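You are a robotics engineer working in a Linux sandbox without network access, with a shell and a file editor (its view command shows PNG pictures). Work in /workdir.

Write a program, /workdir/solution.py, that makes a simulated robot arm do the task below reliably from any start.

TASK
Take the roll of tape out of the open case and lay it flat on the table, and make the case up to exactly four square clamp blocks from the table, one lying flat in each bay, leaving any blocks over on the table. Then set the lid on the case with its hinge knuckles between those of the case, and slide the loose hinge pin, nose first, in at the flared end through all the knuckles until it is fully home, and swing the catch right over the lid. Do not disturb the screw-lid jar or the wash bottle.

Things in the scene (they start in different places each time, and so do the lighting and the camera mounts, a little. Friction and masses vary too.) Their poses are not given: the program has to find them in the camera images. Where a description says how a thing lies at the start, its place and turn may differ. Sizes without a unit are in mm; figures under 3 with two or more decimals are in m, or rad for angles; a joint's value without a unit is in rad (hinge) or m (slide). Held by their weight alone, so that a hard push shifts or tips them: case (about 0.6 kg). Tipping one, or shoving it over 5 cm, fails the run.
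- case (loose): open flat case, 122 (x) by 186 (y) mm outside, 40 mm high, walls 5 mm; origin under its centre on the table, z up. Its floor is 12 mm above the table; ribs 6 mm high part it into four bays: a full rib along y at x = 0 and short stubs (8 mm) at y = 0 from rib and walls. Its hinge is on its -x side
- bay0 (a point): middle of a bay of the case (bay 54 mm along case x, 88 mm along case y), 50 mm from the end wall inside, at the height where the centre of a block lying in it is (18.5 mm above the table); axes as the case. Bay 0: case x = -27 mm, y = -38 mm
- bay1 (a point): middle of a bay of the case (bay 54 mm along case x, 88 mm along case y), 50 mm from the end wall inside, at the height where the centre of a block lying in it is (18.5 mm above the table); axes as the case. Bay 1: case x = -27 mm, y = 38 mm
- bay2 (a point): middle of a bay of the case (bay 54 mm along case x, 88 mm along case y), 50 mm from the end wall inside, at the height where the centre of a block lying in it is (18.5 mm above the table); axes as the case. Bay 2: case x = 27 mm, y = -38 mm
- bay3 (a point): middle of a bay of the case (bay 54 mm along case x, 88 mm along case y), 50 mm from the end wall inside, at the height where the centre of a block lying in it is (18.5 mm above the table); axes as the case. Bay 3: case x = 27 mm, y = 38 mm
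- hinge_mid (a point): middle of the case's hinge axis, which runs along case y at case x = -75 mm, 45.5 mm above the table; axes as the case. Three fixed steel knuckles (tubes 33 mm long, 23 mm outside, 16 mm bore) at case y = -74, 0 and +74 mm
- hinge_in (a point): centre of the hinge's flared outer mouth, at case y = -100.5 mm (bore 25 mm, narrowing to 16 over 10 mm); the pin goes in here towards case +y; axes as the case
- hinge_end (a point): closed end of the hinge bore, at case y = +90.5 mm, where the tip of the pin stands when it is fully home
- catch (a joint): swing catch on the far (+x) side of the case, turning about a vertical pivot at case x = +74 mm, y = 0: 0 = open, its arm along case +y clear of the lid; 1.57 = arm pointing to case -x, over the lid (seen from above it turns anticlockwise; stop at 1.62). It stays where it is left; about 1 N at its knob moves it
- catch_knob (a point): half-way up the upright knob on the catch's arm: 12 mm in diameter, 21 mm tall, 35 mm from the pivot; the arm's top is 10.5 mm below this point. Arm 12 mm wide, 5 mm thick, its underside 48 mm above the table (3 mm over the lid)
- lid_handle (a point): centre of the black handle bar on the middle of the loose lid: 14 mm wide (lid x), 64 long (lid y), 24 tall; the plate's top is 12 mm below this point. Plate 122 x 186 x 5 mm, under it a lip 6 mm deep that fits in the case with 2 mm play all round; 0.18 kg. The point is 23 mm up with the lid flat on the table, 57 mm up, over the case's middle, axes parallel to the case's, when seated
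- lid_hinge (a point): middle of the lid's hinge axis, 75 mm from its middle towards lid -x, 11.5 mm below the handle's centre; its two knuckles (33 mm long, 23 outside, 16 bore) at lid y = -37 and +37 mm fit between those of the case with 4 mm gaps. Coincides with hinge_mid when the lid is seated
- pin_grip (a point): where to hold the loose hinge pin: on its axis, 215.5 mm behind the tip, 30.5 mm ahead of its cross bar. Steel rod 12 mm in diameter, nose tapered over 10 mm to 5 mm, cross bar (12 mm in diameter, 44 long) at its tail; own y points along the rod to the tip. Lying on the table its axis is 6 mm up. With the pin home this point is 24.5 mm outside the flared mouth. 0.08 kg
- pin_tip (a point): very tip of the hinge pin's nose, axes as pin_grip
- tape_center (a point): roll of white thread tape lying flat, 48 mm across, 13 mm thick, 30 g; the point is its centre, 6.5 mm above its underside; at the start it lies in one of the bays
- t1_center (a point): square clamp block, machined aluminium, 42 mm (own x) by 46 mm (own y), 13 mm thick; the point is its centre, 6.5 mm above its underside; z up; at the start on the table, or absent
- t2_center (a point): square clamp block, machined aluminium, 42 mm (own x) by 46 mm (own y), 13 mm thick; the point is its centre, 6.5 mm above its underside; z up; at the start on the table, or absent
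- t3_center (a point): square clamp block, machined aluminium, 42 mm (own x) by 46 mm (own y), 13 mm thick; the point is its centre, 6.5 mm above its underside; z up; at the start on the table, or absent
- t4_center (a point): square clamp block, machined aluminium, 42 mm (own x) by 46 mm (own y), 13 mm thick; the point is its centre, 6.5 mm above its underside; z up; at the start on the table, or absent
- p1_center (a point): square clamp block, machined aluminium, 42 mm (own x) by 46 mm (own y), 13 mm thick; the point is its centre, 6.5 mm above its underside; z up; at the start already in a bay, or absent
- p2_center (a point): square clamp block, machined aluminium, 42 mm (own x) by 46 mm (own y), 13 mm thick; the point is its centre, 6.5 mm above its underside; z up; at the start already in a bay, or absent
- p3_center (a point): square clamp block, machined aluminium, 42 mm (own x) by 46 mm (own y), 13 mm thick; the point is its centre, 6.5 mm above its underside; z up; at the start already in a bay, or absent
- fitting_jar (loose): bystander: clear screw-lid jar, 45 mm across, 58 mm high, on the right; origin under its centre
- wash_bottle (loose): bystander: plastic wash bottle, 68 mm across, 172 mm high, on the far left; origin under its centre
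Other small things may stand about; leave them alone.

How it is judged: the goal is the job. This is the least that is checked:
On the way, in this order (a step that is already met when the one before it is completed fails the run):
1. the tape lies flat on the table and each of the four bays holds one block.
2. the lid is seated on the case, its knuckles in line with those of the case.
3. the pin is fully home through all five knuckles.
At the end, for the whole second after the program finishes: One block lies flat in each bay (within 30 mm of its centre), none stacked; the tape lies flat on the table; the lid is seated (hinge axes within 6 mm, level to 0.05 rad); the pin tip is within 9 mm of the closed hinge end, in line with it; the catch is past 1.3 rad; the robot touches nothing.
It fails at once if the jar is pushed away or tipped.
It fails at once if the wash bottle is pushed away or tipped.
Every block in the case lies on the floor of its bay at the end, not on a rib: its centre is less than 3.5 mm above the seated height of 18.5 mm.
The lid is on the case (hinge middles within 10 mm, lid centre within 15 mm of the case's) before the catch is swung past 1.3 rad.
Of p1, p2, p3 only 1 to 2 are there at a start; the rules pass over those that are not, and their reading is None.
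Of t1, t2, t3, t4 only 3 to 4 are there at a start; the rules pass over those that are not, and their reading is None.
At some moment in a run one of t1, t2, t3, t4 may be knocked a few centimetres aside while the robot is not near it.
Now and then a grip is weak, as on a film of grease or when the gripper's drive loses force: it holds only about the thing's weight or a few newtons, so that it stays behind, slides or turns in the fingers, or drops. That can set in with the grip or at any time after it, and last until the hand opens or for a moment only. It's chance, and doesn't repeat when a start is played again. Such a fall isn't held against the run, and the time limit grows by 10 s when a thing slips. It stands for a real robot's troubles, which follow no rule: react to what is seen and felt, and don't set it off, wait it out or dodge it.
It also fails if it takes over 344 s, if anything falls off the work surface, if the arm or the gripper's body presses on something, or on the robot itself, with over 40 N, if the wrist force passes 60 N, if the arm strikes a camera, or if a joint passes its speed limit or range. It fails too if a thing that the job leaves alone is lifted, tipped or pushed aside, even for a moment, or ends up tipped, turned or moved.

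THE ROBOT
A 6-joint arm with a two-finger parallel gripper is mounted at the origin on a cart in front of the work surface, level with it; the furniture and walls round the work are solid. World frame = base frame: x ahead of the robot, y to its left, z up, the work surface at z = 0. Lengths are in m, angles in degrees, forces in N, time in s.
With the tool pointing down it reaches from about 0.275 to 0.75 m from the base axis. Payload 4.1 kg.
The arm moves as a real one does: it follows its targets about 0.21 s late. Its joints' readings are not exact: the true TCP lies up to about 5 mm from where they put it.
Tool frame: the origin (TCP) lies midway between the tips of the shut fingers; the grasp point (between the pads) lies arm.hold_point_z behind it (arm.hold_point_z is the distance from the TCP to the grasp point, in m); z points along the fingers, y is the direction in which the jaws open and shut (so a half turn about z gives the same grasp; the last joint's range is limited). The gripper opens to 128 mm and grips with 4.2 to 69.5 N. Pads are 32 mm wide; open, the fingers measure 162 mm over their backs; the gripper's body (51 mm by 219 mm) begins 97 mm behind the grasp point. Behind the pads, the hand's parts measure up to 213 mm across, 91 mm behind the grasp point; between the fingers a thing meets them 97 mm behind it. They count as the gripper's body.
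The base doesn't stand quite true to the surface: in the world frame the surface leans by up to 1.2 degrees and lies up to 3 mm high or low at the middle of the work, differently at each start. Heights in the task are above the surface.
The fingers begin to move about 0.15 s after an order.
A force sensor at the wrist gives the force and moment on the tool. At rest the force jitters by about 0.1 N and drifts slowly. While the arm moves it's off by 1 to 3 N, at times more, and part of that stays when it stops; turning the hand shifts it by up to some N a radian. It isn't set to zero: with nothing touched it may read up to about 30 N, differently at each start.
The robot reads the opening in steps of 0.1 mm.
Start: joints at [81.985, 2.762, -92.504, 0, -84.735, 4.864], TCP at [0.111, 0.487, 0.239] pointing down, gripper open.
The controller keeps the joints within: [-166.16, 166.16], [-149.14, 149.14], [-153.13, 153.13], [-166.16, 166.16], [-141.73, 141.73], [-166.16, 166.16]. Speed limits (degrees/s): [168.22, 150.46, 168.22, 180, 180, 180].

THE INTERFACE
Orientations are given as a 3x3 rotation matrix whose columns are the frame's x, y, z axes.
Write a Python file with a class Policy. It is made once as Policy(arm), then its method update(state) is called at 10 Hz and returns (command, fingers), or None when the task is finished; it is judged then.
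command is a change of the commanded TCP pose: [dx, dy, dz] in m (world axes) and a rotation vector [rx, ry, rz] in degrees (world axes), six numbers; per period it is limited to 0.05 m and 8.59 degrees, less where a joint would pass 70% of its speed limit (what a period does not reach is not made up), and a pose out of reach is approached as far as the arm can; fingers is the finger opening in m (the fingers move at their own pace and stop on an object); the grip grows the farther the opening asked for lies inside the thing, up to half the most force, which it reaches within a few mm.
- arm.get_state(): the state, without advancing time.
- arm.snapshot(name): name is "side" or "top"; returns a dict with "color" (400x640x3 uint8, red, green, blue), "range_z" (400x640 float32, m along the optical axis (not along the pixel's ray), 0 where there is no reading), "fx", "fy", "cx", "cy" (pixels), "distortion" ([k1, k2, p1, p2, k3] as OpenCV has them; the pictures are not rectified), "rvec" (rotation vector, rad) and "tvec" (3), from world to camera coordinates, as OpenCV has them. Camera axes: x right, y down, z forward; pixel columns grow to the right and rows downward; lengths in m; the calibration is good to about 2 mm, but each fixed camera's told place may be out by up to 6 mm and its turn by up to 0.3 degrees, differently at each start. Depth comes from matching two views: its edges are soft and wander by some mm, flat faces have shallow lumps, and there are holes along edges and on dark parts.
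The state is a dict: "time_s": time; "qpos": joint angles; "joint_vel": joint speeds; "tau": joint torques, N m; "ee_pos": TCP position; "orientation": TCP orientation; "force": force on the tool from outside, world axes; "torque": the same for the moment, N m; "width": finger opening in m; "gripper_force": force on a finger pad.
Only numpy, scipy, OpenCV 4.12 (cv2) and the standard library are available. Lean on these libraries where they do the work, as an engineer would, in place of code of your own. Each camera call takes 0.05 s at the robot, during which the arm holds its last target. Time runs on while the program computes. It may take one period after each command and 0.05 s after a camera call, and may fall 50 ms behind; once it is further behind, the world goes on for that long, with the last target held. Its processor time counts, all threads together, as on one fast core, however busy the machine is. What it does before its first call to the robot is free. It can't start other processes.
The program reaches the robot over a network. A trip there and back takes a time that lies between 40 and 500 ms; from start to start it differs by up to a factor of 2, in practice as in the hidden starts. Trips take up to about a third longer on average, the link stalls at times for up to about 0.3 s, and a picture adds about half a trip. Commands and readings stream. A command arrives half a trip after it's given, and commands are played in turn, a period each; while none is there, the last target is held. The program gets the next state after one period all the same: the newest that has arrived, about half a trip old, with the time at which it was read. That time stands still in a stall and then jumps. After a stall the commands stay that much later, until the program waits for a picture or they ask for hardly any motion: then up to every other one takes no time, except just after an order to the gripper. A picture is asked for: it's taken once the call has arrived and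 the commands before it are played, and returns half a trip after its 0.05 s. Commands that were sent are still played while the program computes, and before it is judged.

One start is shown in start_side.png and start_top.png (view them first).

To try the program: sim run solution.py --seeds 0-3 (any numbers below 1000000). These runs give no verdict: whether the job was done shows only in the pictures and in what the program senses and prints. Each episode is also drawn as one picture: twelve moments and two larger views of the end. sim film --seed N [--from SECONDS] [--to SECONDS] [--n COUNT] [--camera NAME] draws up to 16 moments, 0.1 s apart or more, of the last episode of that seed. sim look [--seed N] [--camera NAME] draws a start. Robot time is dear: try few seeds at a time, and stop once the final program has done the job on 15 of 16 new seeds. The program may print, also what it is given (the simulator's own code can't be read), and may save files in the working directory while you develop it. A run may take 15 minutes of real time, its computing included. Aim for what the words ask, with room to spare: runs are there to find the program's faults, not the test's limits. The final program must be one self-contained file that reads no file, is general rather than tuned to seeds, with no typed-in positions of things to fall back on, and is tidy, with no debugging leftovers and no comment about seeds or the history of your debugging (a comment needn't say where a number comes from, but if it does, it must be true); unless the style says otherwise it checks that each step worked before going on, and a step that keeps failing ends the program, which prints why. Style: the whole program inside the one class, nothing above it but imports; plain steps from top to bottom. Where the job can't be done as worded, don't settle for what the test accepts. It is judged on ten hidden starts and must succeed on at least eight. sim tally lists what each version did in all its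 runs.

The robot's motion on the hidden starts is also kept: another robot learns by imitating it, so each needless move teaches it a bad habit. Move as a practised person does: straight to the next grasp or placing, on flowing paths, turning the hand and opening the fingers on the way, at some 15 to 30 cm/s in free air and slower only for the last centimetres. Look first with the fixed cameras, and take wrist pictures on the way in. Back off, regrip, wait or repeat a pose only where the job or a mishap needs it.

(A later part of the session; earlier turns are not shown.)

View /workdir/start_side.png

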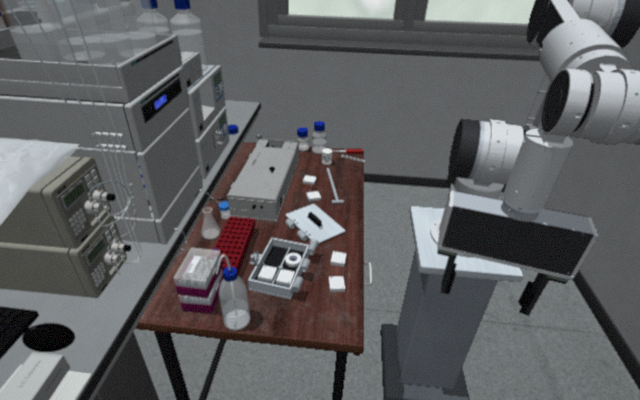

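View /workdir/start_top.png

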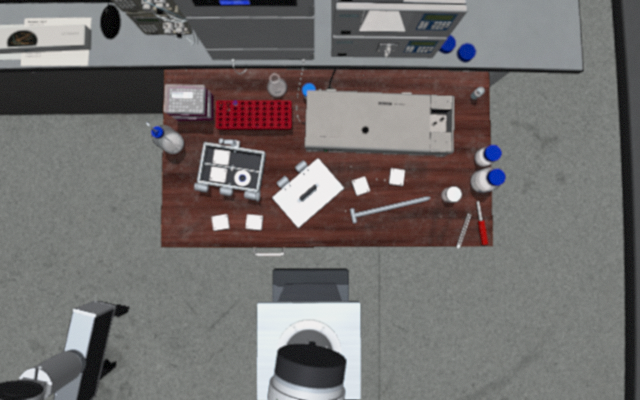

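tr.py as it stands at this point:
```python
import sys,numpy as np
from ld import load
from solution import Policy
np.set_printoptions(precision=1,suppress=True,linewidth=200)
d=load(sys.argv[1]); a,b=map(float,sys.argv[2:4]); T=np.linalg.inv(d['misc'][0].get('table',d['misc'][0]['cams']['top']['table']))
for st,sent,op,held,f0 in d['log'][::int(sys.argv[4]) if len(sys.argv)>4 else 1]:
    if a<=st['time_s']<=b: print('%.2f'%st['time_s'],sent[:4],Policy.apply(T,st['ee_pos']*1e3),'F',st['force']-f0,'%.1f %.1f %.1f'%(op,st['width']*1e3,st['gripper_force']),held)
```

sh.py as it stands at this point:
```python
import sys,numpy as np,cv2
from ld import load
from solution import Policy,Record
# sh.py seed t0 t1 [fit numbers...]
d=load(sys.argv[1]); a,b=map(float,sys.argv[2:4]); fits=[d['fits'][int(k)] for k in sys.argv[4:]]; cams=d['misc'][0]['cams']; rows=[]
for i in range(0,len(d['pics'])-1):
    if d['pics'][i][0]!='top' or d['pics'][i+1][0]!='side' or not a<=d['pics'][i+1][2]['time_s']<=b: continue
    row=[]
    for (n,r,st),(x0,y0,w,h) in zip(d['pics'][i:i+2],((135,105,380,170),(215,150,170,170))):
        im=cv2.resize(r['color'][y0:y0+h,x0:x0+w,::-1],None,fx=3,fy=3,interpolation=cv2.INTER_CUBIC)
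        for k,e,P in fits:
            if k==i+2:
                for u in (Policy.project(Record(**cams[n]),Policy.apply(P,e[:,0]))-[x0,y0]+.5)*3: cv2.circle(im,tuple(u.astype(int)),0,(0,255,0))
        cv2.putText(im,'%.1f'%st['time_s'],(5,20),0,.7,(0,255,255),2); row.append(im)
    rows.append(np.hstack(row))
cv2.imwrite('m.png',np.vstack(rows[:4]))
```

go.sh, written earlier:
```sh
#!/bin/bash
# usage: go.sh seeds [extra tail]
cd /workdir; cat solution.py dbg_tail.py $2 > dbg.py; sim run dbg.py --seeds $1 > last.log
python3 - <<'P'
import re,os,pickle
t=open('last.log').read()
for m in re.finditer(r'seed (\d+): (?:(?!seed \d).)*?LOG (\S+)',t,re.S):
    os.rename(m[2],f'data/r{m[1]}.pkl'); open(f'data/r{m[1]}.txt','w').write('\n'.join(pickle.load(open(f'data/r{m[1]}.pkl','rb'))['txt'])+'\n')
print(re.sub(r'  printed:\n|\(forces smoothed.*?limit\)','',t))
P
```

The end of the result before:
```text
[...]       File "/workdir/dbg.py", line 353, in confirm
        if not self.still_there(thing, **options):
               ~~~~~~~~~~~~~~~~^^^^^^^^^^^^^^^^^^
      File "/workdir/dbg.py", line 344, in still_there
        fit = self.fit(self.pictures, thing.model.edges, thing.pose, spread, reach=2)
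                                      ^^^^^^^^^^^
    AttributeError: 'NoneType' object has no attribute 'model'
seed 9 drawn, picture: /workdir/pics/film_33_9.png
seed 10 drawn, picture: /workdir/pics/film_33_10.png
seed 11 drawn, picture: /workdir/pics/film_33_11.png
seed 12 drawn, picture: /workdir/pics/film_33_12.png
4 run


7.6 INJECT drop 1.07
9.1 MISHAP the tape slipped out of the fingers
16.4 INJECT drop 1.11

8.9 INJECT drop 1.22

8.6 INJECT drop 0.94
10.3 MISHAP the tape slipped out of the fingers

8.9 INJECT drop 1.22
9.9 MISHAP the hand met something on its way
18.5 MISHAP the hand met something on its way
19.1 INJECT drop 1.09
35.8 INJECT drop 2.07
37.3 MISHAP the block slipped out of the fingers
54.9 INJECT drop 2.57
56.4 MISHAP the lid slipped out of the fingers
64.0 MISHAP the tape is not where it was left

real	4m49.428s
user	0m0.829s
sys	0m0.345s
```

```bash
cd /workdir; for i in 9 11; do grep -A100 MISHAP data/r$i.txt | grep -v "FOUND \(block\|lid\|pin\)"| cut -c1-150; done; python3 tr.py 11 20.3 22; grep -A1000 "^35.8" data/r12.txt | grep "FOUND\|MISH\|tape"| cut -c1-150; python3 sh.py 11 11 21; cp m.png m2.png; python3 sh.py 12 38 65; for i in 9 11 12; do cp data/r$i.pkl data/r92$i.pkl; done
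```

View /workdir/m2.png

View /workdir/m.png

```text
9.1 MISHAP the tape slipped out of the fingers
11.8 FOUND case [513.8 287.9   0.    5.7   0.    0. ] [0. 0. 0. 0. 0. 0.]
11.8 FOUND tape [580.  116.8   0.   -0.    0.    0. ] [  48.9 -176.8    0.    -5.7    0.     0. ]
11.8  #4 still_there block d [ 0.1 -0.2  0.   0.2  0.   0. ] incase [-106.9 -161.8    0.     6.8    0.     0. ] sup 1.0 shown 1.84 err 0.1 
11.8  #5 still_there block d [ 0.2 -0.1  0.   0.   0.   0. ] incase [ -11.8 -510.5    0.    96.     0.     0. ] sup 1.0 shown 2.0 err 0.15 
11.8  #6 still_there block d [ 0.3  0.2  0.  -0.2  0.   0. ] incase [ -25.1 -590.3    0.    76.1    0.     0. ] sup 1.0 shown 2.0 err 0.18 
14.6 GRIP block [414.1 116.9   3.6  12.3   0.    0. ] catch 11.0
15.3  #7 sight_hand  d [-0.1  1.8 -1.1 -0.3  0.   0. ] incase [-106.9 -159.7    3.8    6.3    0.    -0. ] sup 0.85 shown 0.35 err 0.34 [0.4 1.1 1.1]
15.3  w 45.75 F 34.76 in_hand [ 0.1  0.  -3.9  0.   0.   0. ] [-0.3  0.4 10.3]
15.3  #8 follow_case  d [-0.1 -0.2  0.  -0.   0.   0. ] incase [-0.1 -0.2  0.  -0.   0.   0. ] sup 0.98 shown 1.77 err 0.22 
15.3  #9 still_there tape d [-0.1  0.   0.   0.   0.   0. ] incase [  48.7 -176.8    0.    -5.7    0.     0. ] sup 0.95 shown 2.0 err 0.14 
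15.3  #10 still_there block d [-0.6 -0.7  0.   0.5  0.   0. ] incase [-28.7  37.2  12.   -1.5   0.    0. ] sup 1.0 shown 1.95 err 0.18 
16.4 INJECT drop 1.11
10.3 MISHAP the tape slipped out of the fingers
12.2 FOUND case [545.9 224.3   0.   -9.6   0.    0. ] [0. 0. 0. 0. 0. 0.]
12.2 FOUND tape [573.1 281.2  12.    0.2   0.    0. ] [17.3 60.6 12.   9.9  0.   0. ]
16.7  #4 sight_hand  d [ 0.   0.1 -0.5 -0.5  0.   0. ] incase [17.3 60.7 61.4 -0.5 -0.   0. ] sup 0.86 shown 0.74 err 0.36 [0.3 0.7 0.8]
18.1 GRIP tape [578.3 283.9  16.3  -9.6   0.    0. ] catch 7.0
19.0  #5 sight_hand  d [-0.4 -0.6  0.4 -0.9  0.   0. ] incase [17.3 60.3 18.4 -0.9  0.  -0.1] sup 0.85 shown 0.71 err 0.38 [0.3 0.7 1. ]
19.0  w 51.13 F 34.72 in_hand [ 0.1  0.  -5.6  9.9  0.   0. ] [-1.7  2.7  7.6]
20.32 [429.5 355.6  68.9  -9.6] [546.9 299.7  74.5] F [ 0.7 -0.7 -4.3] 50.9 52.9 33.5 tape
20.43 [421.6 359.4  59.4  -9.6] [523.2 310.3  76.2] F [ 1.3 -0.7 -5. ] 50.9 52.9 33.4 tape
20.53 [419.2 360.6  46.9  -9.6] [499.9 321.4  77.1] F [ 0.4 -0.1 -5.6] 50.9 53.0 33.4 tape
20.63 [418.9 360.7  33.9  -9.6] [476.3 332.7  77.2] F [ 0.8 -0.8 -5.7] 50.9 52.9 33.4 tape
20.73 [418.9 360.7  22.7  -9.6] [455.  342.9  76.2] F [-0.7 -0.5 -5.3] 50.9 52.9 33.5 tape
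20.83 [418.9 360.7  14.5  -9.6] [438.6 351.3  72.8] F [-1.  -0.3 -4. ] 50.9 52.7 33.7 tape
20.93 [418.9 360.7   9.2  -9.6] [428.2 357.2  65.6] F [-1.5  0.1 -4. ] 50.9 52.3 34.0 tape
21.03 [418.9 360.7   6.3  -9.6] [423.2 359.9  54.5] F [-0.9  0.1 -3.2] 50.9 51.8 31.0 tape
21.13 [418.9 360.7   4.9  -9.6] [420.9 360.2  40.9] F [-0.3  0.3 -3. ] 50.9 51.5 20.4 tape
21.23 [418.9 360.7   4.5  -9.6] [419.8 359.7  28.1] F [ 0.5  3.8 13.8] 50.9 51.5 34.3 tape
37.3 MISHAP the block slipped out of the fingers
39.6 FOUND case [571.4 281.1   0.   -7.1   0.    0. ] [ 0. -0.  0.  0.  0.  0.]
39.6 FOUND lid [ 422.5   23.9    0.  -175.6    0.     0. ] [-116.1 -273.6    0.  -168.6    0.     0. ]
39.6 FOUND pin [ 396.9 -253.9    6.  -141.1    0.     0. ] [-107.3 -552.4    6.  -134.1    0.     0. ]
39.6 FOUND tape [570.1 118.3   0.   -0.2   0.    0. ] [  18.8 -161.8    0.     6.9    0.     0. ]
39.6 FOUND block [554.9  66.7   0.   92.4   0.    0. ] [  10.  -214.8    0.    99.5    0.     0. ]
39.6 FOUND block [595.  238.6  12.  173.    0.    0. ] [  28.6  -39.4   12.  -180.     0.     0. ]
39.6 FOUND block [476.8 359.    0.  129.1   0.    0. ] [-103.5   65.6    0.   136.2    0.     0. ]
39.6 FOUND block [552.2 324.2  12.  172.6   0.    0. ] [-24.4  40.3  12.  179.7   0.    0. ]
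39.6 FOUND block [539.5 245.6  12.  172.8   0.    0. ] [-27.3 -39.2  12.  179.9   0.    0. ]
44.4  #35 still_there tape d [0.4 1.2 0.  0.  0.  0. ] incase [  19.  -160.6    0.     6.9    0.     0. ] sup 0.87 shown 1.0 err 0.21 
52.4  #43 still_there tape d [ 0.  -0.2  0.  -0.   0.   0. ] incase [  18.8 -162.     0.     6.9    0.     0. ] sup 1.0 shown 2.0 err 0.1 
56.4 MISHAP the lid slipped out of the fingers
58.4 FOUND case [571.5 281.2   0.   -7.    0.    0. ] [0. 0. 0. 0. 0. 0.]
58.4 FOUND lid [519.4 159.4  35.4 102.8  -0.7 -24.9] [ -36.8 -127.2   35.4  109.8   -0.7  -24.9]
58.4 FOUND pin [ 396.8 -253.8    6.  -141.1    0.     0. ] [-107.9 -552.4    6.  -134.1    0.     0. ]
58.4 FOUND tape [573.3 112.7   6.8   0.1  25.   -0. ] [  22.4 -167.     6.8    7.1   25.    -0. ]
58.4 FOUND block [606.4 319.1  12.  173.1   0.    0. ] [  29.9   41.9   12.  -179.9    0.     0. ]
58.4 FOUND block [476.8 359.    0.  129.4   0.    0. ] [-103.6   65.7    0.   136.4    0.     0. ]
58.4 FOUND block [552.2 324.1  12.  172.4   0.    0. ] [-24.5  40.2  12.  179.5   0.    0. ]
58.4 FOUND block [594.7 238.2  12.  172.7   0.    0. ] [ 28.3 -39.8  12.  179.8   0.    0. ]
58.4 FOUND block [539.4 245.1  12.  172.8   0.    0. ] [-27.5 -39.8  12.  179.9   0.    0. ]
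64.0  #51 still_there tape d [-4.  -9.3  0.  -0.   0.  -0. ] incase [  19.5 -175.8    2.9    7.1   25.    -0. ] sup 0.55 shown 0.51 err 0.22 
64.0 MISHAP the tape is not where it was left
67.8 FOUND case [571.5 281.2   0.   -7.    0.    0. ] [0. 0. 0. 0. 0. 0.]
67.8 FOUND lid [516.4 157.6  35.3 -79.9   1.   25.1] [ -39.6 -129.4   35.3  -72.8    1.    25.1]
67.8 FOUND pin [ 396.8 -253.8    6.  -141.1    0.     0. ] [-107.8 -552.4    6.  -134.1    0.     0. ]
67.8 FOUND block [606.3 319.   12.  173.1   0.    0. ] [  29.9   41.8   12.  -179.9    0.     0. ]
67.8 FOUND block [476.8 359.1   0.  129.4   0.    0. ] [-103.5   65.7    0.   136.5    0.     0. ]
67.8 FOUND block [552.1 324.1  12.  172.5   0.    0. ] [-24.5  40.2  12.  179.5   0.    0. ]
67.8 FOUND block [595.9 237.   19.  169.7  23.8   9.4] [ 29.6 -40.8  19.  176.8  23.8   9.4]
67.8 FOUND block [539.4 245.1  12.  172.8   0.    0. ] [-27.5 -39.8  12.  179.9   0.    0. ]
```

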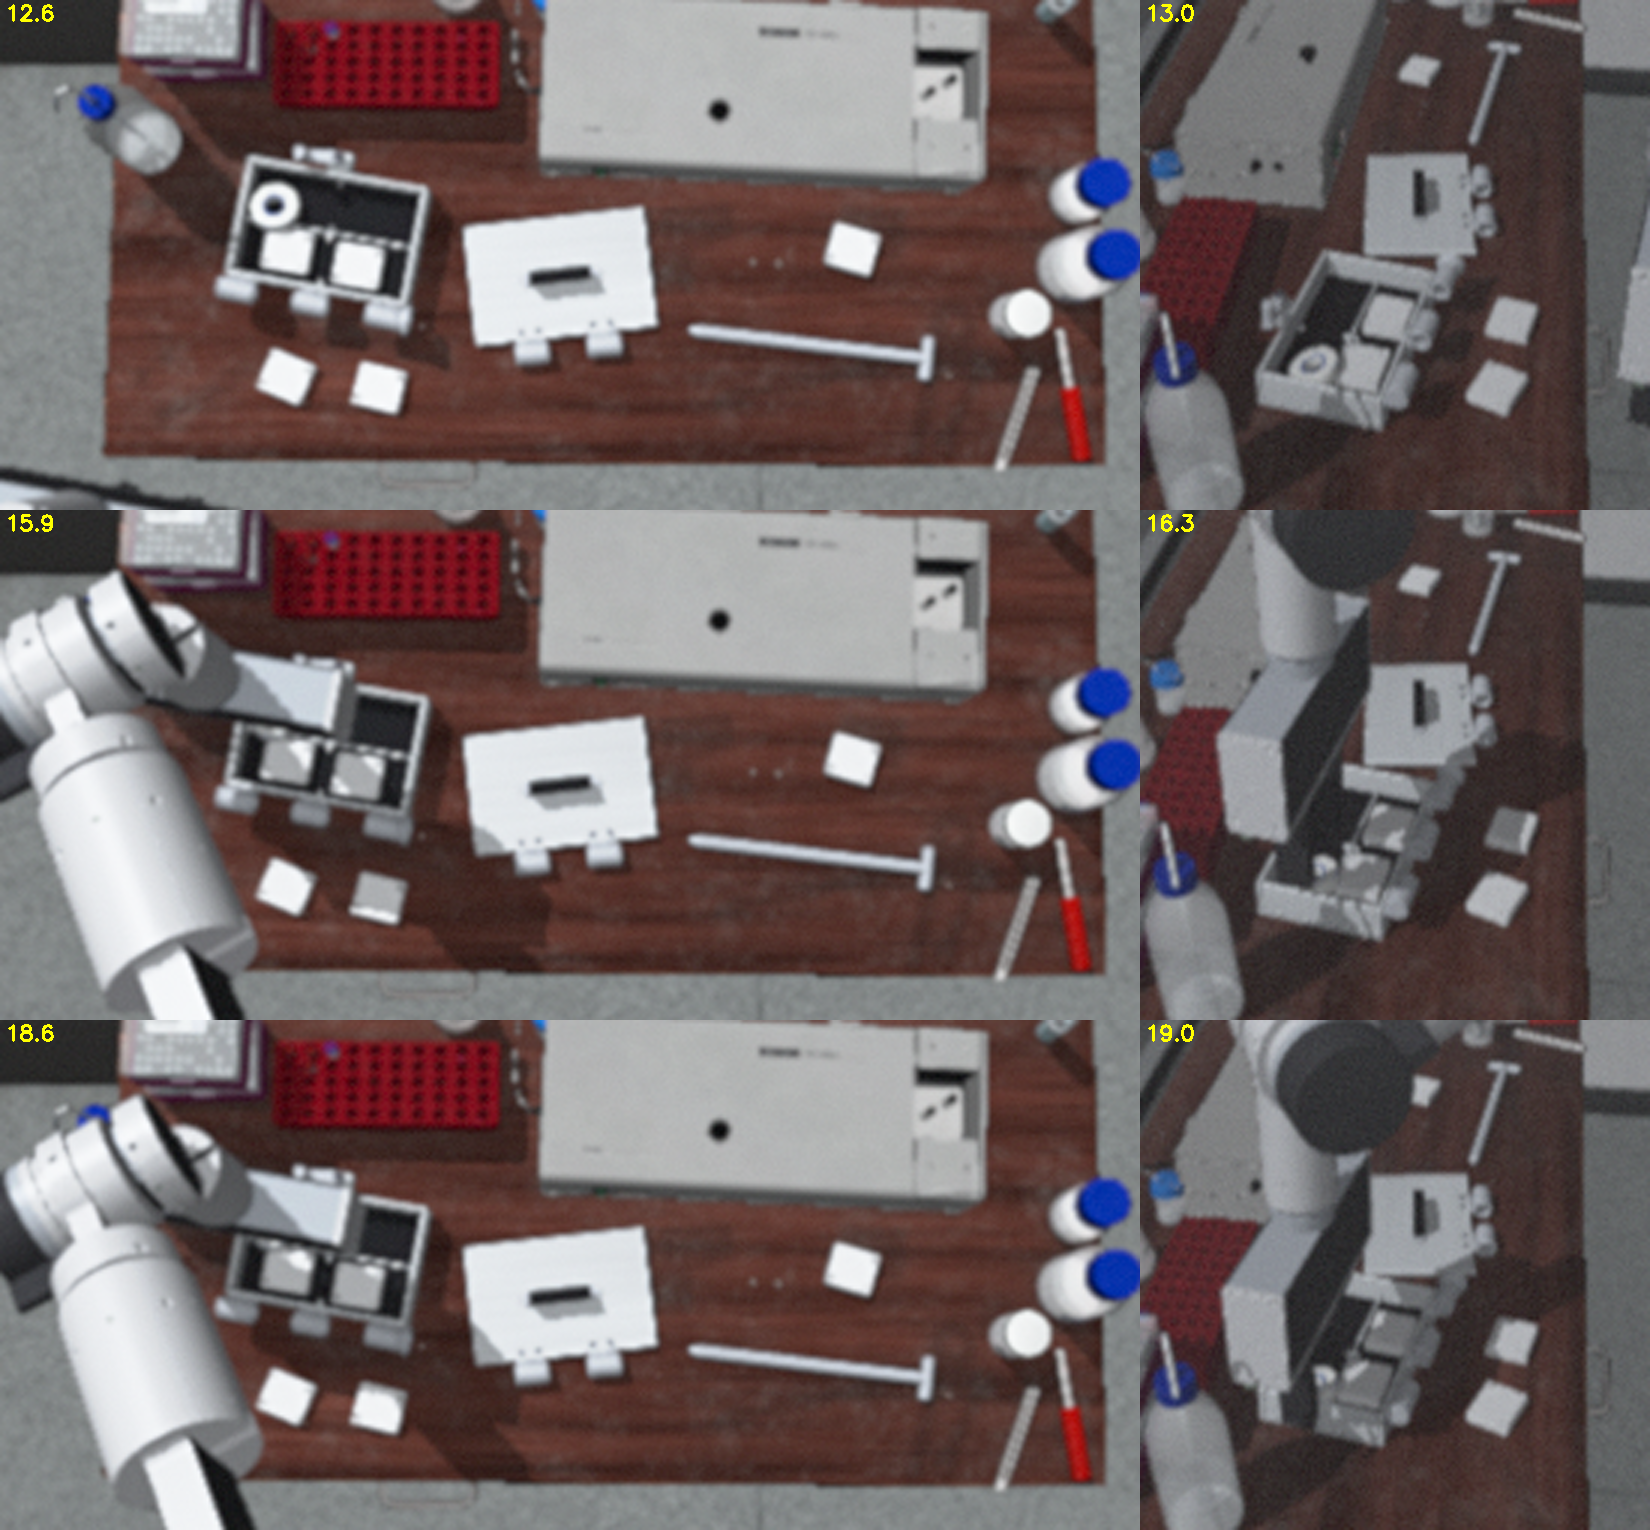

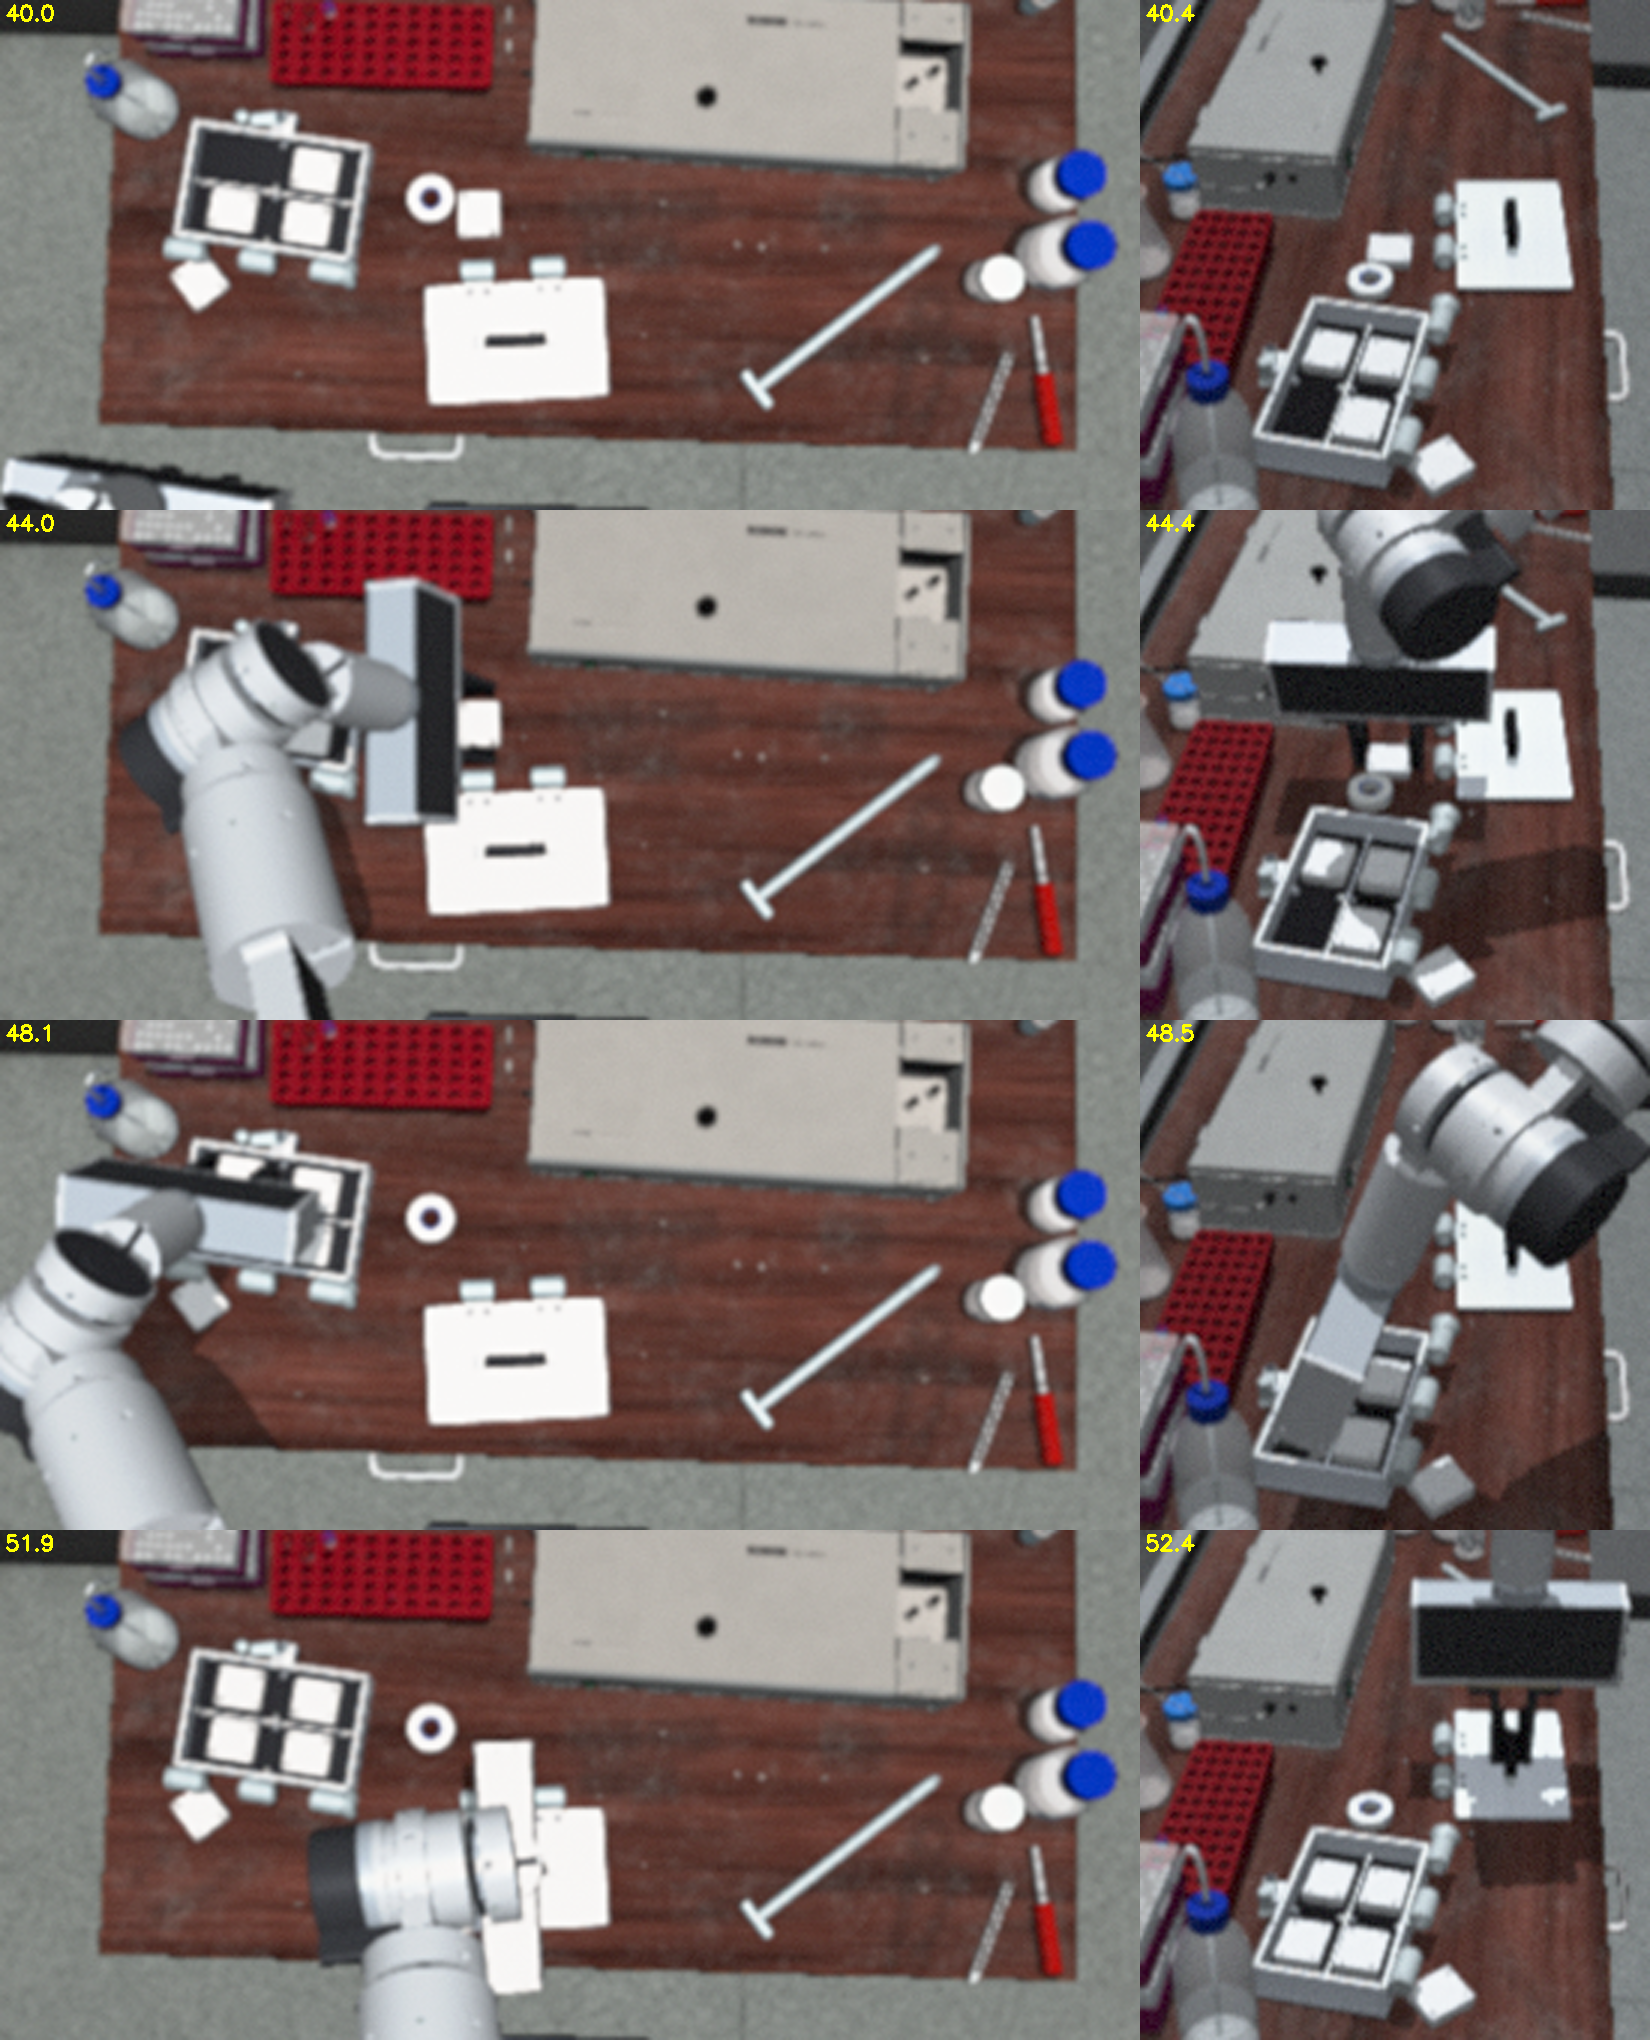

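```bash
cd /workdir && sed -n 1,420p solution.py
```

```bash
cd /workdir && sed -n 420,760p solution.py
```

```bash
cd /workdir && sed -n 760,1200p solution.py
```

```bash
cd /workdir && cat go.sh inj.py dbg_tail.py ed.py off.py tr.py sh.py; sim tally | tail -30
```

```text
from collections import Counter
from itertools import product
from types import SimpleNamespace as Record

import cv2
import numpy as np
from numpy.linalg import inv, norm
from scipy import ndimage
from scipy.optimize import least_squares
from scipy.spatial import KDTree
from scipy.spatial.distance import cdist
from scipy.spatial.transform import Rotation


class Policy:
    """Swaps the tape for clamp blocks, then lids, pins and latches the case.

    Lengths are in mm and angles in degrees, in a frame that lies on the table. Poses are 4x4
    matrices. The hand's frame is the tool's turned over: origin between the fingertips, z up
    the fingers, y along the jaws. Things, and the hand itself, are located by fitting their
    edges to the pictures; seeing the hand ties the arm's readings to what the cameras see.
    """

    PERIOD = 0.1
    FAST, BRISK, SLOW = 270, 140, 45
    TURN_RATE, LEAN_RATE = 70, 25
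    TRIES = 5
    FLIP = np.diag([1.0, -1.0, -1.0])

    FLOOR, LID_SEAT = 12, 34
    BAYS = [(-28.5, -41), (-28.5, 41), (28.5, -41), (28.5, 41)]
    HINGE_X, HINGE_Z, MOUTH_Y, END_Y = -75, 45.5, -100.5, 90.5
    PIN_REACH = 215.5
    LEANS = (0, 10, 15, 20, 25, 30)

    class Mishap(Exception):
        """A step did not work out."""

    def __init__(self, arm):
        self.arm = arm
        self.cameras = {}
        self.make_models()
        self.case = self.catch = self.lid = self.pin = self.tape = self.held = None
        self.blocks = []
        self.clutter = np.empty((0, 3))
        self.packed = False
        self.sightings = []
        self.opening = 128
        self.commands = self.job()

    def update(self, state):
        self.state = state
        return next(self.commands, None)

    # ---------------------------------------------------------------- the job

    def job(self):
        """Runs the steps in turn. After a mishap it looks afresh; steps skip what is done."""
        steps = [self.find_things, self.take_tape_out, self.fill_bays, self.seat_lid,
                 self.slide_pin_home, self.swing_catch, self.check_closed]
        failures = Counter()
        while True:
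            try:
                for step in steps:
                    yield from step() or ()
                print("Done: the case is packed, lidded, pinned and latched.")
                return
            except self.Mishap as why:
                failures[step] += 1
                print(f"{step.__name__}: {why}")
                yield from self.stand_back()
                if failures[step] == self.TRIES:
                    print(f"Giving up: {step.__name__} failed {self.TRIES} times.")
                    return

    def find_things(self):
        """With the arm out of the way, finds everything on the table."""
        self.pictures = top, side = self.picture("top"), self.picture("side")
        self.mark_things(top)
        self.lid = self.find_lid(top)
        self.find_case(top)
        first = not self.sightings
        if first:
            self.align_cameras(side)
            self.table = self.frame(*np.mean([self.numbers(c.table, 0) for c in self.cameras.values()], axis=0))
            self.sent, self.rest_force = self.numbers(self.reading()), self.state["force"]
        self.pin = self.find_pin(top)
        count = len(self.blocks)
        self.tape, self.blocks = self.find_tape(top), self.find_blocks(top)
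        if not self.packed:
            self.tape = self.tape or self.find_fallen(top, self.tape_model)
            if not self.tape:
                raise self.Mishap("the tape is not to be seen")
            if len(self.blocks) < count:
                self.blocks += filter(None, [self.find_fallen(top, self.block_model)])
        if first:
            self.clutter = self.find_clutter()
            self.sight_hand()
            if not self.sightings:
                raise self.Mishap("the hand is not to be seen")

    def take_tape_out(self):
        if self.packed or self.on_table(self.tape):
            return
        grasp = self.plan_tape_grasp()
        above = self.raised(grasp.pose, max(30, 62 - grasp.pose[2, 3]))
        yield from self.travel(above, grasp.opening, ease=6)
        self.look()
        yield from self.move([(self.raised(grasp.pose, 28), 50), (self.raised(grasp.pose, 10), 80),
                              (grasp.pose, self.SLOW)])
        yield from self.grip(self.tape, 47)
        yield from self.lay_on_table(drop=1)

    def fill_bays(self):
        while not self.packed:
            strays = [b for b in self.blocks if not self.bay_of(b) and not self.on_table(b)]
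            if strays:
                block = max(strays, key=lambda b: b.pose[2, 3])
                grasp = self.plan_block_grasp([block], [(block.pose, self.flat_grip(0, z)) for z in (7, 9.5)])
                yield from self.travel(grasp.pose, grasp.opening, ease=20)
                yield from self.grip(block, 44)
                yield from self.lay_on_table(drop=5)
                raise self.Mishap("a block lay astray and has been put back on the table")

            empty = [bay for bay in self.BAYS if bay not in map(self.bay_of, self.blocks)]
            if not empty:
                return
            self.follow_blocks()
            grasp = self.plan_block_grasp(filter(self.on_table, self.blocks), [self.plan_bay(bay) for bay in empty])
            yield from self.travel(grasp.pose, grasp.opening)
            yield from self.grip(grasp.thing, 44)
            self.follow_case()
            self.check_packing()
            seat = self.case.pose @ self.frame(*grasp.bay, self.FLOOR + 0.5, -grasp.turn)
            yield from self.travel(seat @ inv(self.in_hand))
            yield from self.release(4)

    def seat_lid(self):
        if self.lid_seated():
            return
        if self.on_table(self.lid):
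            self.confirm(self.lid)
        case_unsure = norm(self.in_case(self.lid)[:2, 3]) < 100
        yield from self.travel(self.either_way(self.lid.pose, self.case.pose, 17), 40)
        yield from self.grip(self.lid, 14)
        if not case_unsure:
            self.follow_case()
            self.check_packing()
        self.packed = True

        def holding_at(x, y, z):
            return self.case.pose @ self.frame(x, y, z) @ inv(self.in_hand)

        # A catch that stands a little way in is eased aside by the edge of the lid.
        # The lid is then checked a little off centre, where its end stands out from the rim.
        nudge = 4 if self.catch_angle() > 5 else 0
        for x, y in ((0, 0), (0, 0), (-1, 1.3), (-1, -1.3), (1.3, 0)):
            if case_unsure:
                yield from self.move([(self.raised(self.hand(), 15), self.SLOW), (holding_at(0, 0, 150), self.BRISK)])
                self.look()
                self.follow_case(reach=10)
            yield from self.travel(holding_at(-1.5 * nudge, -7, 65), ease=0, margin=24,
                                   then=[(holding_at(nudge, -7, 61), 30)])
            self.look()
            self.sight_held(spread=(1, 0.7, 2, 1, 0.2, 0.05))
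            seated = holding_at(x, y, self.LID_SEAT + 0.7)
            yield from self.move([(self.raised(seated, 21), 30), (self.raised(seated, 8), 40), (seated, 20)],
                                 feel=(8, 8, 3.5))
            if self.short_by < 2.8:
                yield from self.release(16)
                self.lid.pose = self.raised(self.case.pose, self.LID_SEAT)
                if nudge:
                    self.catch.pose = self.catch_pose(5)
                return
            case_unsure, self.opening = True, self.opening - 4
        raise self.Mishap("the lid does not go down into the case")

    def slide_pin_home(self):
        if self.pin_home():
            return
        self.follow_blocks()
        if self.on_table(self.pin):
            self.confirm(self.pin, spread=(5, 0, 0, 5, 0, 0))
        grasp = self.off_the_floor(self.either_way(self.pin.pose, self.pin_pose(self.MOUTH_Y), -10), 36)
        opening = max((36, 28, 22), key=lambda width: min(self.room(grasp, width, self.pin), width / 2 - 6))
        yield from self.travel(self.raised(grasp, 22), opening, ease=6)
        self.look()
        self.check_lid()
        yield from self.move([(grasp, self.SLOW)])
        yield from self.grip(self.pin, 12)

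        if self.pin_depth() is None:
            yield from self.carry_pin(self.pin_pose(self.MOUTH_Y - 24) @ inv(self.in_hand),
                                      self.pin_pose(self.MOUTH_Y - 14) @ inv(self.in_hand))
            self.look()
            self.sight_held(spread=(0.5, 0.5, 0, 0.5, 0, 0))
            self.check_pin_level()

        # The case slides at a few newtons, so the push is slow until the nose is in the lid's knuckle.
        for _ in range(4):
            tip_y = self.apply(inv(self.case.pose) @ self.hand() @ self.in_hand, (0, self.PIN_REACH, 0))[1]
            stages = [(self.MOUTH_Y + 55, 35), (self.END_Y - 8, 60), (self.END_Y, 25)]
            yield from self.move([(self.pin_pose(y) @ inv(self.in_hand), speed) for y, speed in stages
                                  if y > min(tip_y, self.END_Y - 1)], feel=(8, 1.5, 8))
            if self.short_by < 3:
                yield from self.release(12)
                self.check_pin()
                return
            before = self.case.pose
            self.in_hand = self.in_hand @ self.frame(z=-np.clip(self.load[2] / 5, -2, 2))
            self.look()
            self.follow_case(reach=12)
            if norm(self.case.pose[:2, 3] - before[:2, 3]) > 5:
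                break
        raise self.Mishap("the pin jams")

    def swing_catch(self):
        """Takes the knob and turns the hand with it about the pivot, so the case is not dragged."""
        def arc(skew):
            return [self.catch_pose(angle) @ self.frame(0, 35, 59, skew)
                    for angle in np.linspace(self.catch_angle(), 90, 10)]

        def cost(skew):
            room = min(self.gap(self.clutter, pose, [self.body]) for pose in arc(skew)[::2])
            return abs(self.numbers(arc(skew)[0])[3] - self.sent[3]) + 30 * max(0, 20 - room)

        if self.catch_angle() > 80:
            return
        start, *swing = arc(min((0, 15, 30, 45, 60), key=cost))
        yield from self.travel(start, 26)
        yield from self.grip(self.catch, 12)
        yield from self.move([(pose, 35) for pose in swing], (0, self.eased_grip), feel=(20, 20, 20))
        yield from self.release(10)
        clear = self.frame(*self.case.pose[:3, :3] @ (-30, 0, 80)) @ self.hand()
        yield from self.move([(self.raised(self.hand(), 30), 100), (clear, self.BRISK)])

    def check_closed(self):
        self.look()
        self.check_lid()
        self.find_knob()
        self.check_pin()
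        if self.catch_angle() <= 80:
            raise self.Mishap("the catch is not over the lid")

    def lay_on_table(self, drop):
        thing = self.held
        yield from self.travel(self.raised(self.plan_free_spot(), drop))
        yield from self.release(12)
        thing.pose[2, 3] = 0

    def stand_back(self):
        """Puts down whatever is still held and clears the top camera's view of the table."""
        if not self.sightings:
            return
        if self.held:
            held, here = self.held, self.hand()
            drop = max(0, (here @ self.in_hand)[2, 3] - held.model.rest - 2)
            while drop > 0 and self.room(self.raised(here, -drop), self.opening, held) < 2:
                drop -= 2
            yield from self.move([(self.raised(here, -drop), 70)], guarded=False)
            yield from self.release(8)
        x, y, z, yaw = self.numbers(self.hand())[:4]
        aside = np.copysign(max(abs(y), 160), y)
        bearing = np.degrees(np.arctan2(aside, 270))
        top = max(z, 115)
        yield from self.move([(self.raised(self.hand(), top - z), self.BRISK),
                              (self.frame(270, aside, top, np.clip(yaw, bearing - 130, bearing + 130)),
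                               self.FAST)], guarded=False)
        self.rest_force = self.state["force"]

    # ---------------------------------------------------------------- checks

    def in_case(self, thing):
        return inv(self.case.pose) @ thing.pose

    def over_case(self, points):
        return np.all(abs(self.apply(inv(self.case.pose), points)[..., :2]) < (61, 93), axis=-1)

    def on_table(self, thing):
        return thing.pose[2, 3] < thing.model.rest + 5 and thing.pose[2, 2] > 0.99

    def bay_of(self, block):
        """The bay on whose floor the block lies, clear of the ribs, or None."""
        pose = self.in_case(block)
        bay = min(self.BAYS, key=lambda bay: norm(pose[:2, 3] - bay))
        outline = self.apply(pose, self.block_model.edges[:, 0])[:, :2] * np.sign(bay)
        inside = np.all(outline > 0) and np.all(outline < (59, 91))
        return bay if inside and pose[2, 3] < self.FLOOR + 5 and pose[2, 2] > 0.99 else None

    def lid_seated(self):
        x, y, z, yaw, *tilt = self.numbers(self.in_case(self.lid), 0)
        return max(abs(x), abs(y), abs(z - self.LID_SEAT)) < 3.5 and abs(yaw) < 2.5 and norm(tilt) < 2

    def pin_pose(self, tip_y):
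        return self.case.pose @ self.frame(self.HINGE_X, tip_y - self.PIN_REACH, self.HINGE_Z)

    def catch_pose(self, angle):
        return self.case.pose @ self.frame(74, 0, 0, angle)

    def catch_angle(self):
        return self.numbers(self.in_case(self.catch), 45)[3]

    def pin_depth(self):
        """Case y of the pin's tip if that is in the hinge, else None."""
        x, y, z = self.apply(self.in_case(self.pin), (0, self.PIN_REACH, 0))
        return y if y > self.MOUTH_Y and abs(x - self.HINGE_X) < 9 and abs(z - self.HINGE_Z) < 15 else None

    def pin_home(self):
        tip_y = self.pin_depth()
        return tip_y is not None and tip_y > self.END_Y - 4

    def check_packing(self):
        """Checks that the tape and the blocks put in bays lie where they should."""
        self.confirm(self.tape)
        for block in filter(self.bay_of, self.blocks):
            block.pose[2, 3] = self.FLOOR
            self.confirm(block, play=0)
            if not self.bay_of(block):
                raise self.Mishap("a block does not lie flat in its bay")

    def check_lid(self):
        self.follow_case(reach=6)
        self.confirm(self.lid, spread=(3, 3, 3, 2, 1, 1), play=0)
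        if not self.lid_seated():
            raise self.Mishap("the lid is not seated")

    def check_pin_level(self):
        """Checks by the side camera's depth that the pin has not sagged in the fingers."""
        x, y, z = self.apply(inv(self.hand() @ self.in_hand), self.cloud(self.pictures[1]).reshape(-1, 3)).T
        rod = (abs(x) < 8) & (z < 20) & (y > 90) & (y < 200)
        if np.median([z[rod][abs(y[rod] - along) < 6].max(initial=-45) for along in range(95, 200, 10)]) < -12:
            raise self.Mishap("the pin has sagged in the fingers")

    def check_pin(self):
        self.follow_case(reach=6)
        fit = self.fit(self.pictures[:1], self.pin_model.tail, self.pin.pose, (3, 10, 0, 0, 0, 0))
        if fit.shown > 0.6:
            self.pin.pose = fit.pose
            if fit.support < 0.6 or not self.pin_home():
                raise self.Mishap("the pin is not home")

    def still_there(self, thing, spread=(5, 5, 0, 5, 0, 0), play=2.5):
        """False if the thing's place shows in the last pictures without it. Follows small shifts."""
        fit = self.fit(self.pictures, thing.model.edges, thing.pose, spread, reach=2)
        if fit.shown < 0.25:
            return True
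        points = thing.model.edges[:, 0]
        if fit.support > 0.7 and norm(self.apply(fit.pose, points) - self.apply(thing.pose, points), axis=1).mean() > play:
            thing.pose = fit.pose
        return fit.support > 0.55

    def confirm(self, thing, **options):
        if not self.still_there(thing, **options):
            raise self.Mishap(f"the {thing.model.name} is not where it was left")

    def follow_blocks(self):
        """Finds again any block on the table that has been knocked aside."""
        top = self.pictures[0]
        for block in filter(self.on_table, self.blocks):
            if self.still_there(block):
                continue
            self.mark_things(top)
            others = [other.pose[:2, 3] for other in self.blocks if other is not block]
            for found in filter(self.on_table, self.find_blocks(top)):
                if cdist([found.pose[:2, 3]], others).min() > 25:
                    block.pose = found.pose
                    break
            else:
                raise self.Mishap("a block is not where it was left")

    # ---------------------------------------------------------------- planning

    def flat_grip(self, lean, tip_height=4.5):
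        """The hand's pose on a block or the tape, leaning about the jaws' axis."""
        return self.frame(lean / 4, 0, tip_height + 13 * np.sin(np.radians(lean)), about_y=-lean)

    def off_the_floor(self, pose, opening):
        """The pose, raised if need be so the fingertips clear the table or the case's floor."""
        tips = self.apply(pose, list(product((-16, 16), (-opening / 2 - 14, opening / 2 + 14), [0])))
        return self.raised(pose, np.max(1.7 + self.FLOOR * self.over_case(tips) - tips[:, 2], initial=0))

    def least_lean(self, pose_for):
        """The least lean that keeps the hand's long body well off the bystanders."""
        return max(self.LEANS, key=lambda lean: min(self.gap(self.clutter, pose_for(lean), [self.body]), 12))

    def plan_bay(self, bay):
        seat = self.case.pose @ self.frame(*bay, self.FLOOR)
        return seat, self.flat_grip(self.least_lean(lambda lean: seat @ self.flat_grip(lean)))

    def plan_tape_grasp(self):
        tape, obstacles = self.tape, self.obstacles(self.tape)
        square = tape.pose @ self.frame(yaw=-self.numbers(self.in_case(tape), 0)[3])
        options = []
        for turn in (0, -6, 6, -30, 30, -60, 60, 90):
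            turned = square @ self.frame(yaw=turn)
            pose = turned @ self.flat_grip(self.least_lean(lambda lean: turned @ self.flat_grip(lean)), 5.5)
            pose = self.off_the_floor(pose, 60)
            for opening in (55, 58, 62):
                room = min(self.gap(obstacles, pose, self.hand_boxes(opening)), opening / 2 - 24)
                options.append(Record(pose=pose, opening=opening, cost=abs(turn) / 20 - room))
        return min(options, key=lambda option: option.cost)

    def plan_block_grasp(self, blocks, places):
        """The block, grasp and place with the shortest way that leaves the fingers room."""
        here, best = self.numbers(self.hand()), Record(cost=np.inf)
        for block in blocks:
            obstacles = self.obstacles(block)
            obstacles = obstacles[norm(obstacles[:, :2] - block.pose[:2, 3], axis=1) < 180]
            for (seat, grip), turn in product(places, (0, 180, 90, 270)):
                centred = block.pose @ self.frame(yaw=turn)
                size = 42 if turn % 180 else 46
                way = [here, self.numbers(centred @ grip), self.numbers(seat @ grip)]
                time = sum(self.duration(leg, self.FAST) + abs(leg[3]) / 300 for leg in np.diff(way, axis=0))
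                time += 0.3 * (size == 42)  # Held by its longer sides, a block fits its bay more tightly.
                for shift, play in product((0, -4, 4), (12, 7, 4)):
                    if time + abs(shift) / 10 > best.cost or not self.reachable(centred @ grip):
                        break
                    opening = size + 2 * play
                    pose = self.off_the_floor(centred @ self.frame(shift) @ grip, opening)
                    room = min(self.gap(obstacles, pose, self.hand_boxes(opening)), play)
```

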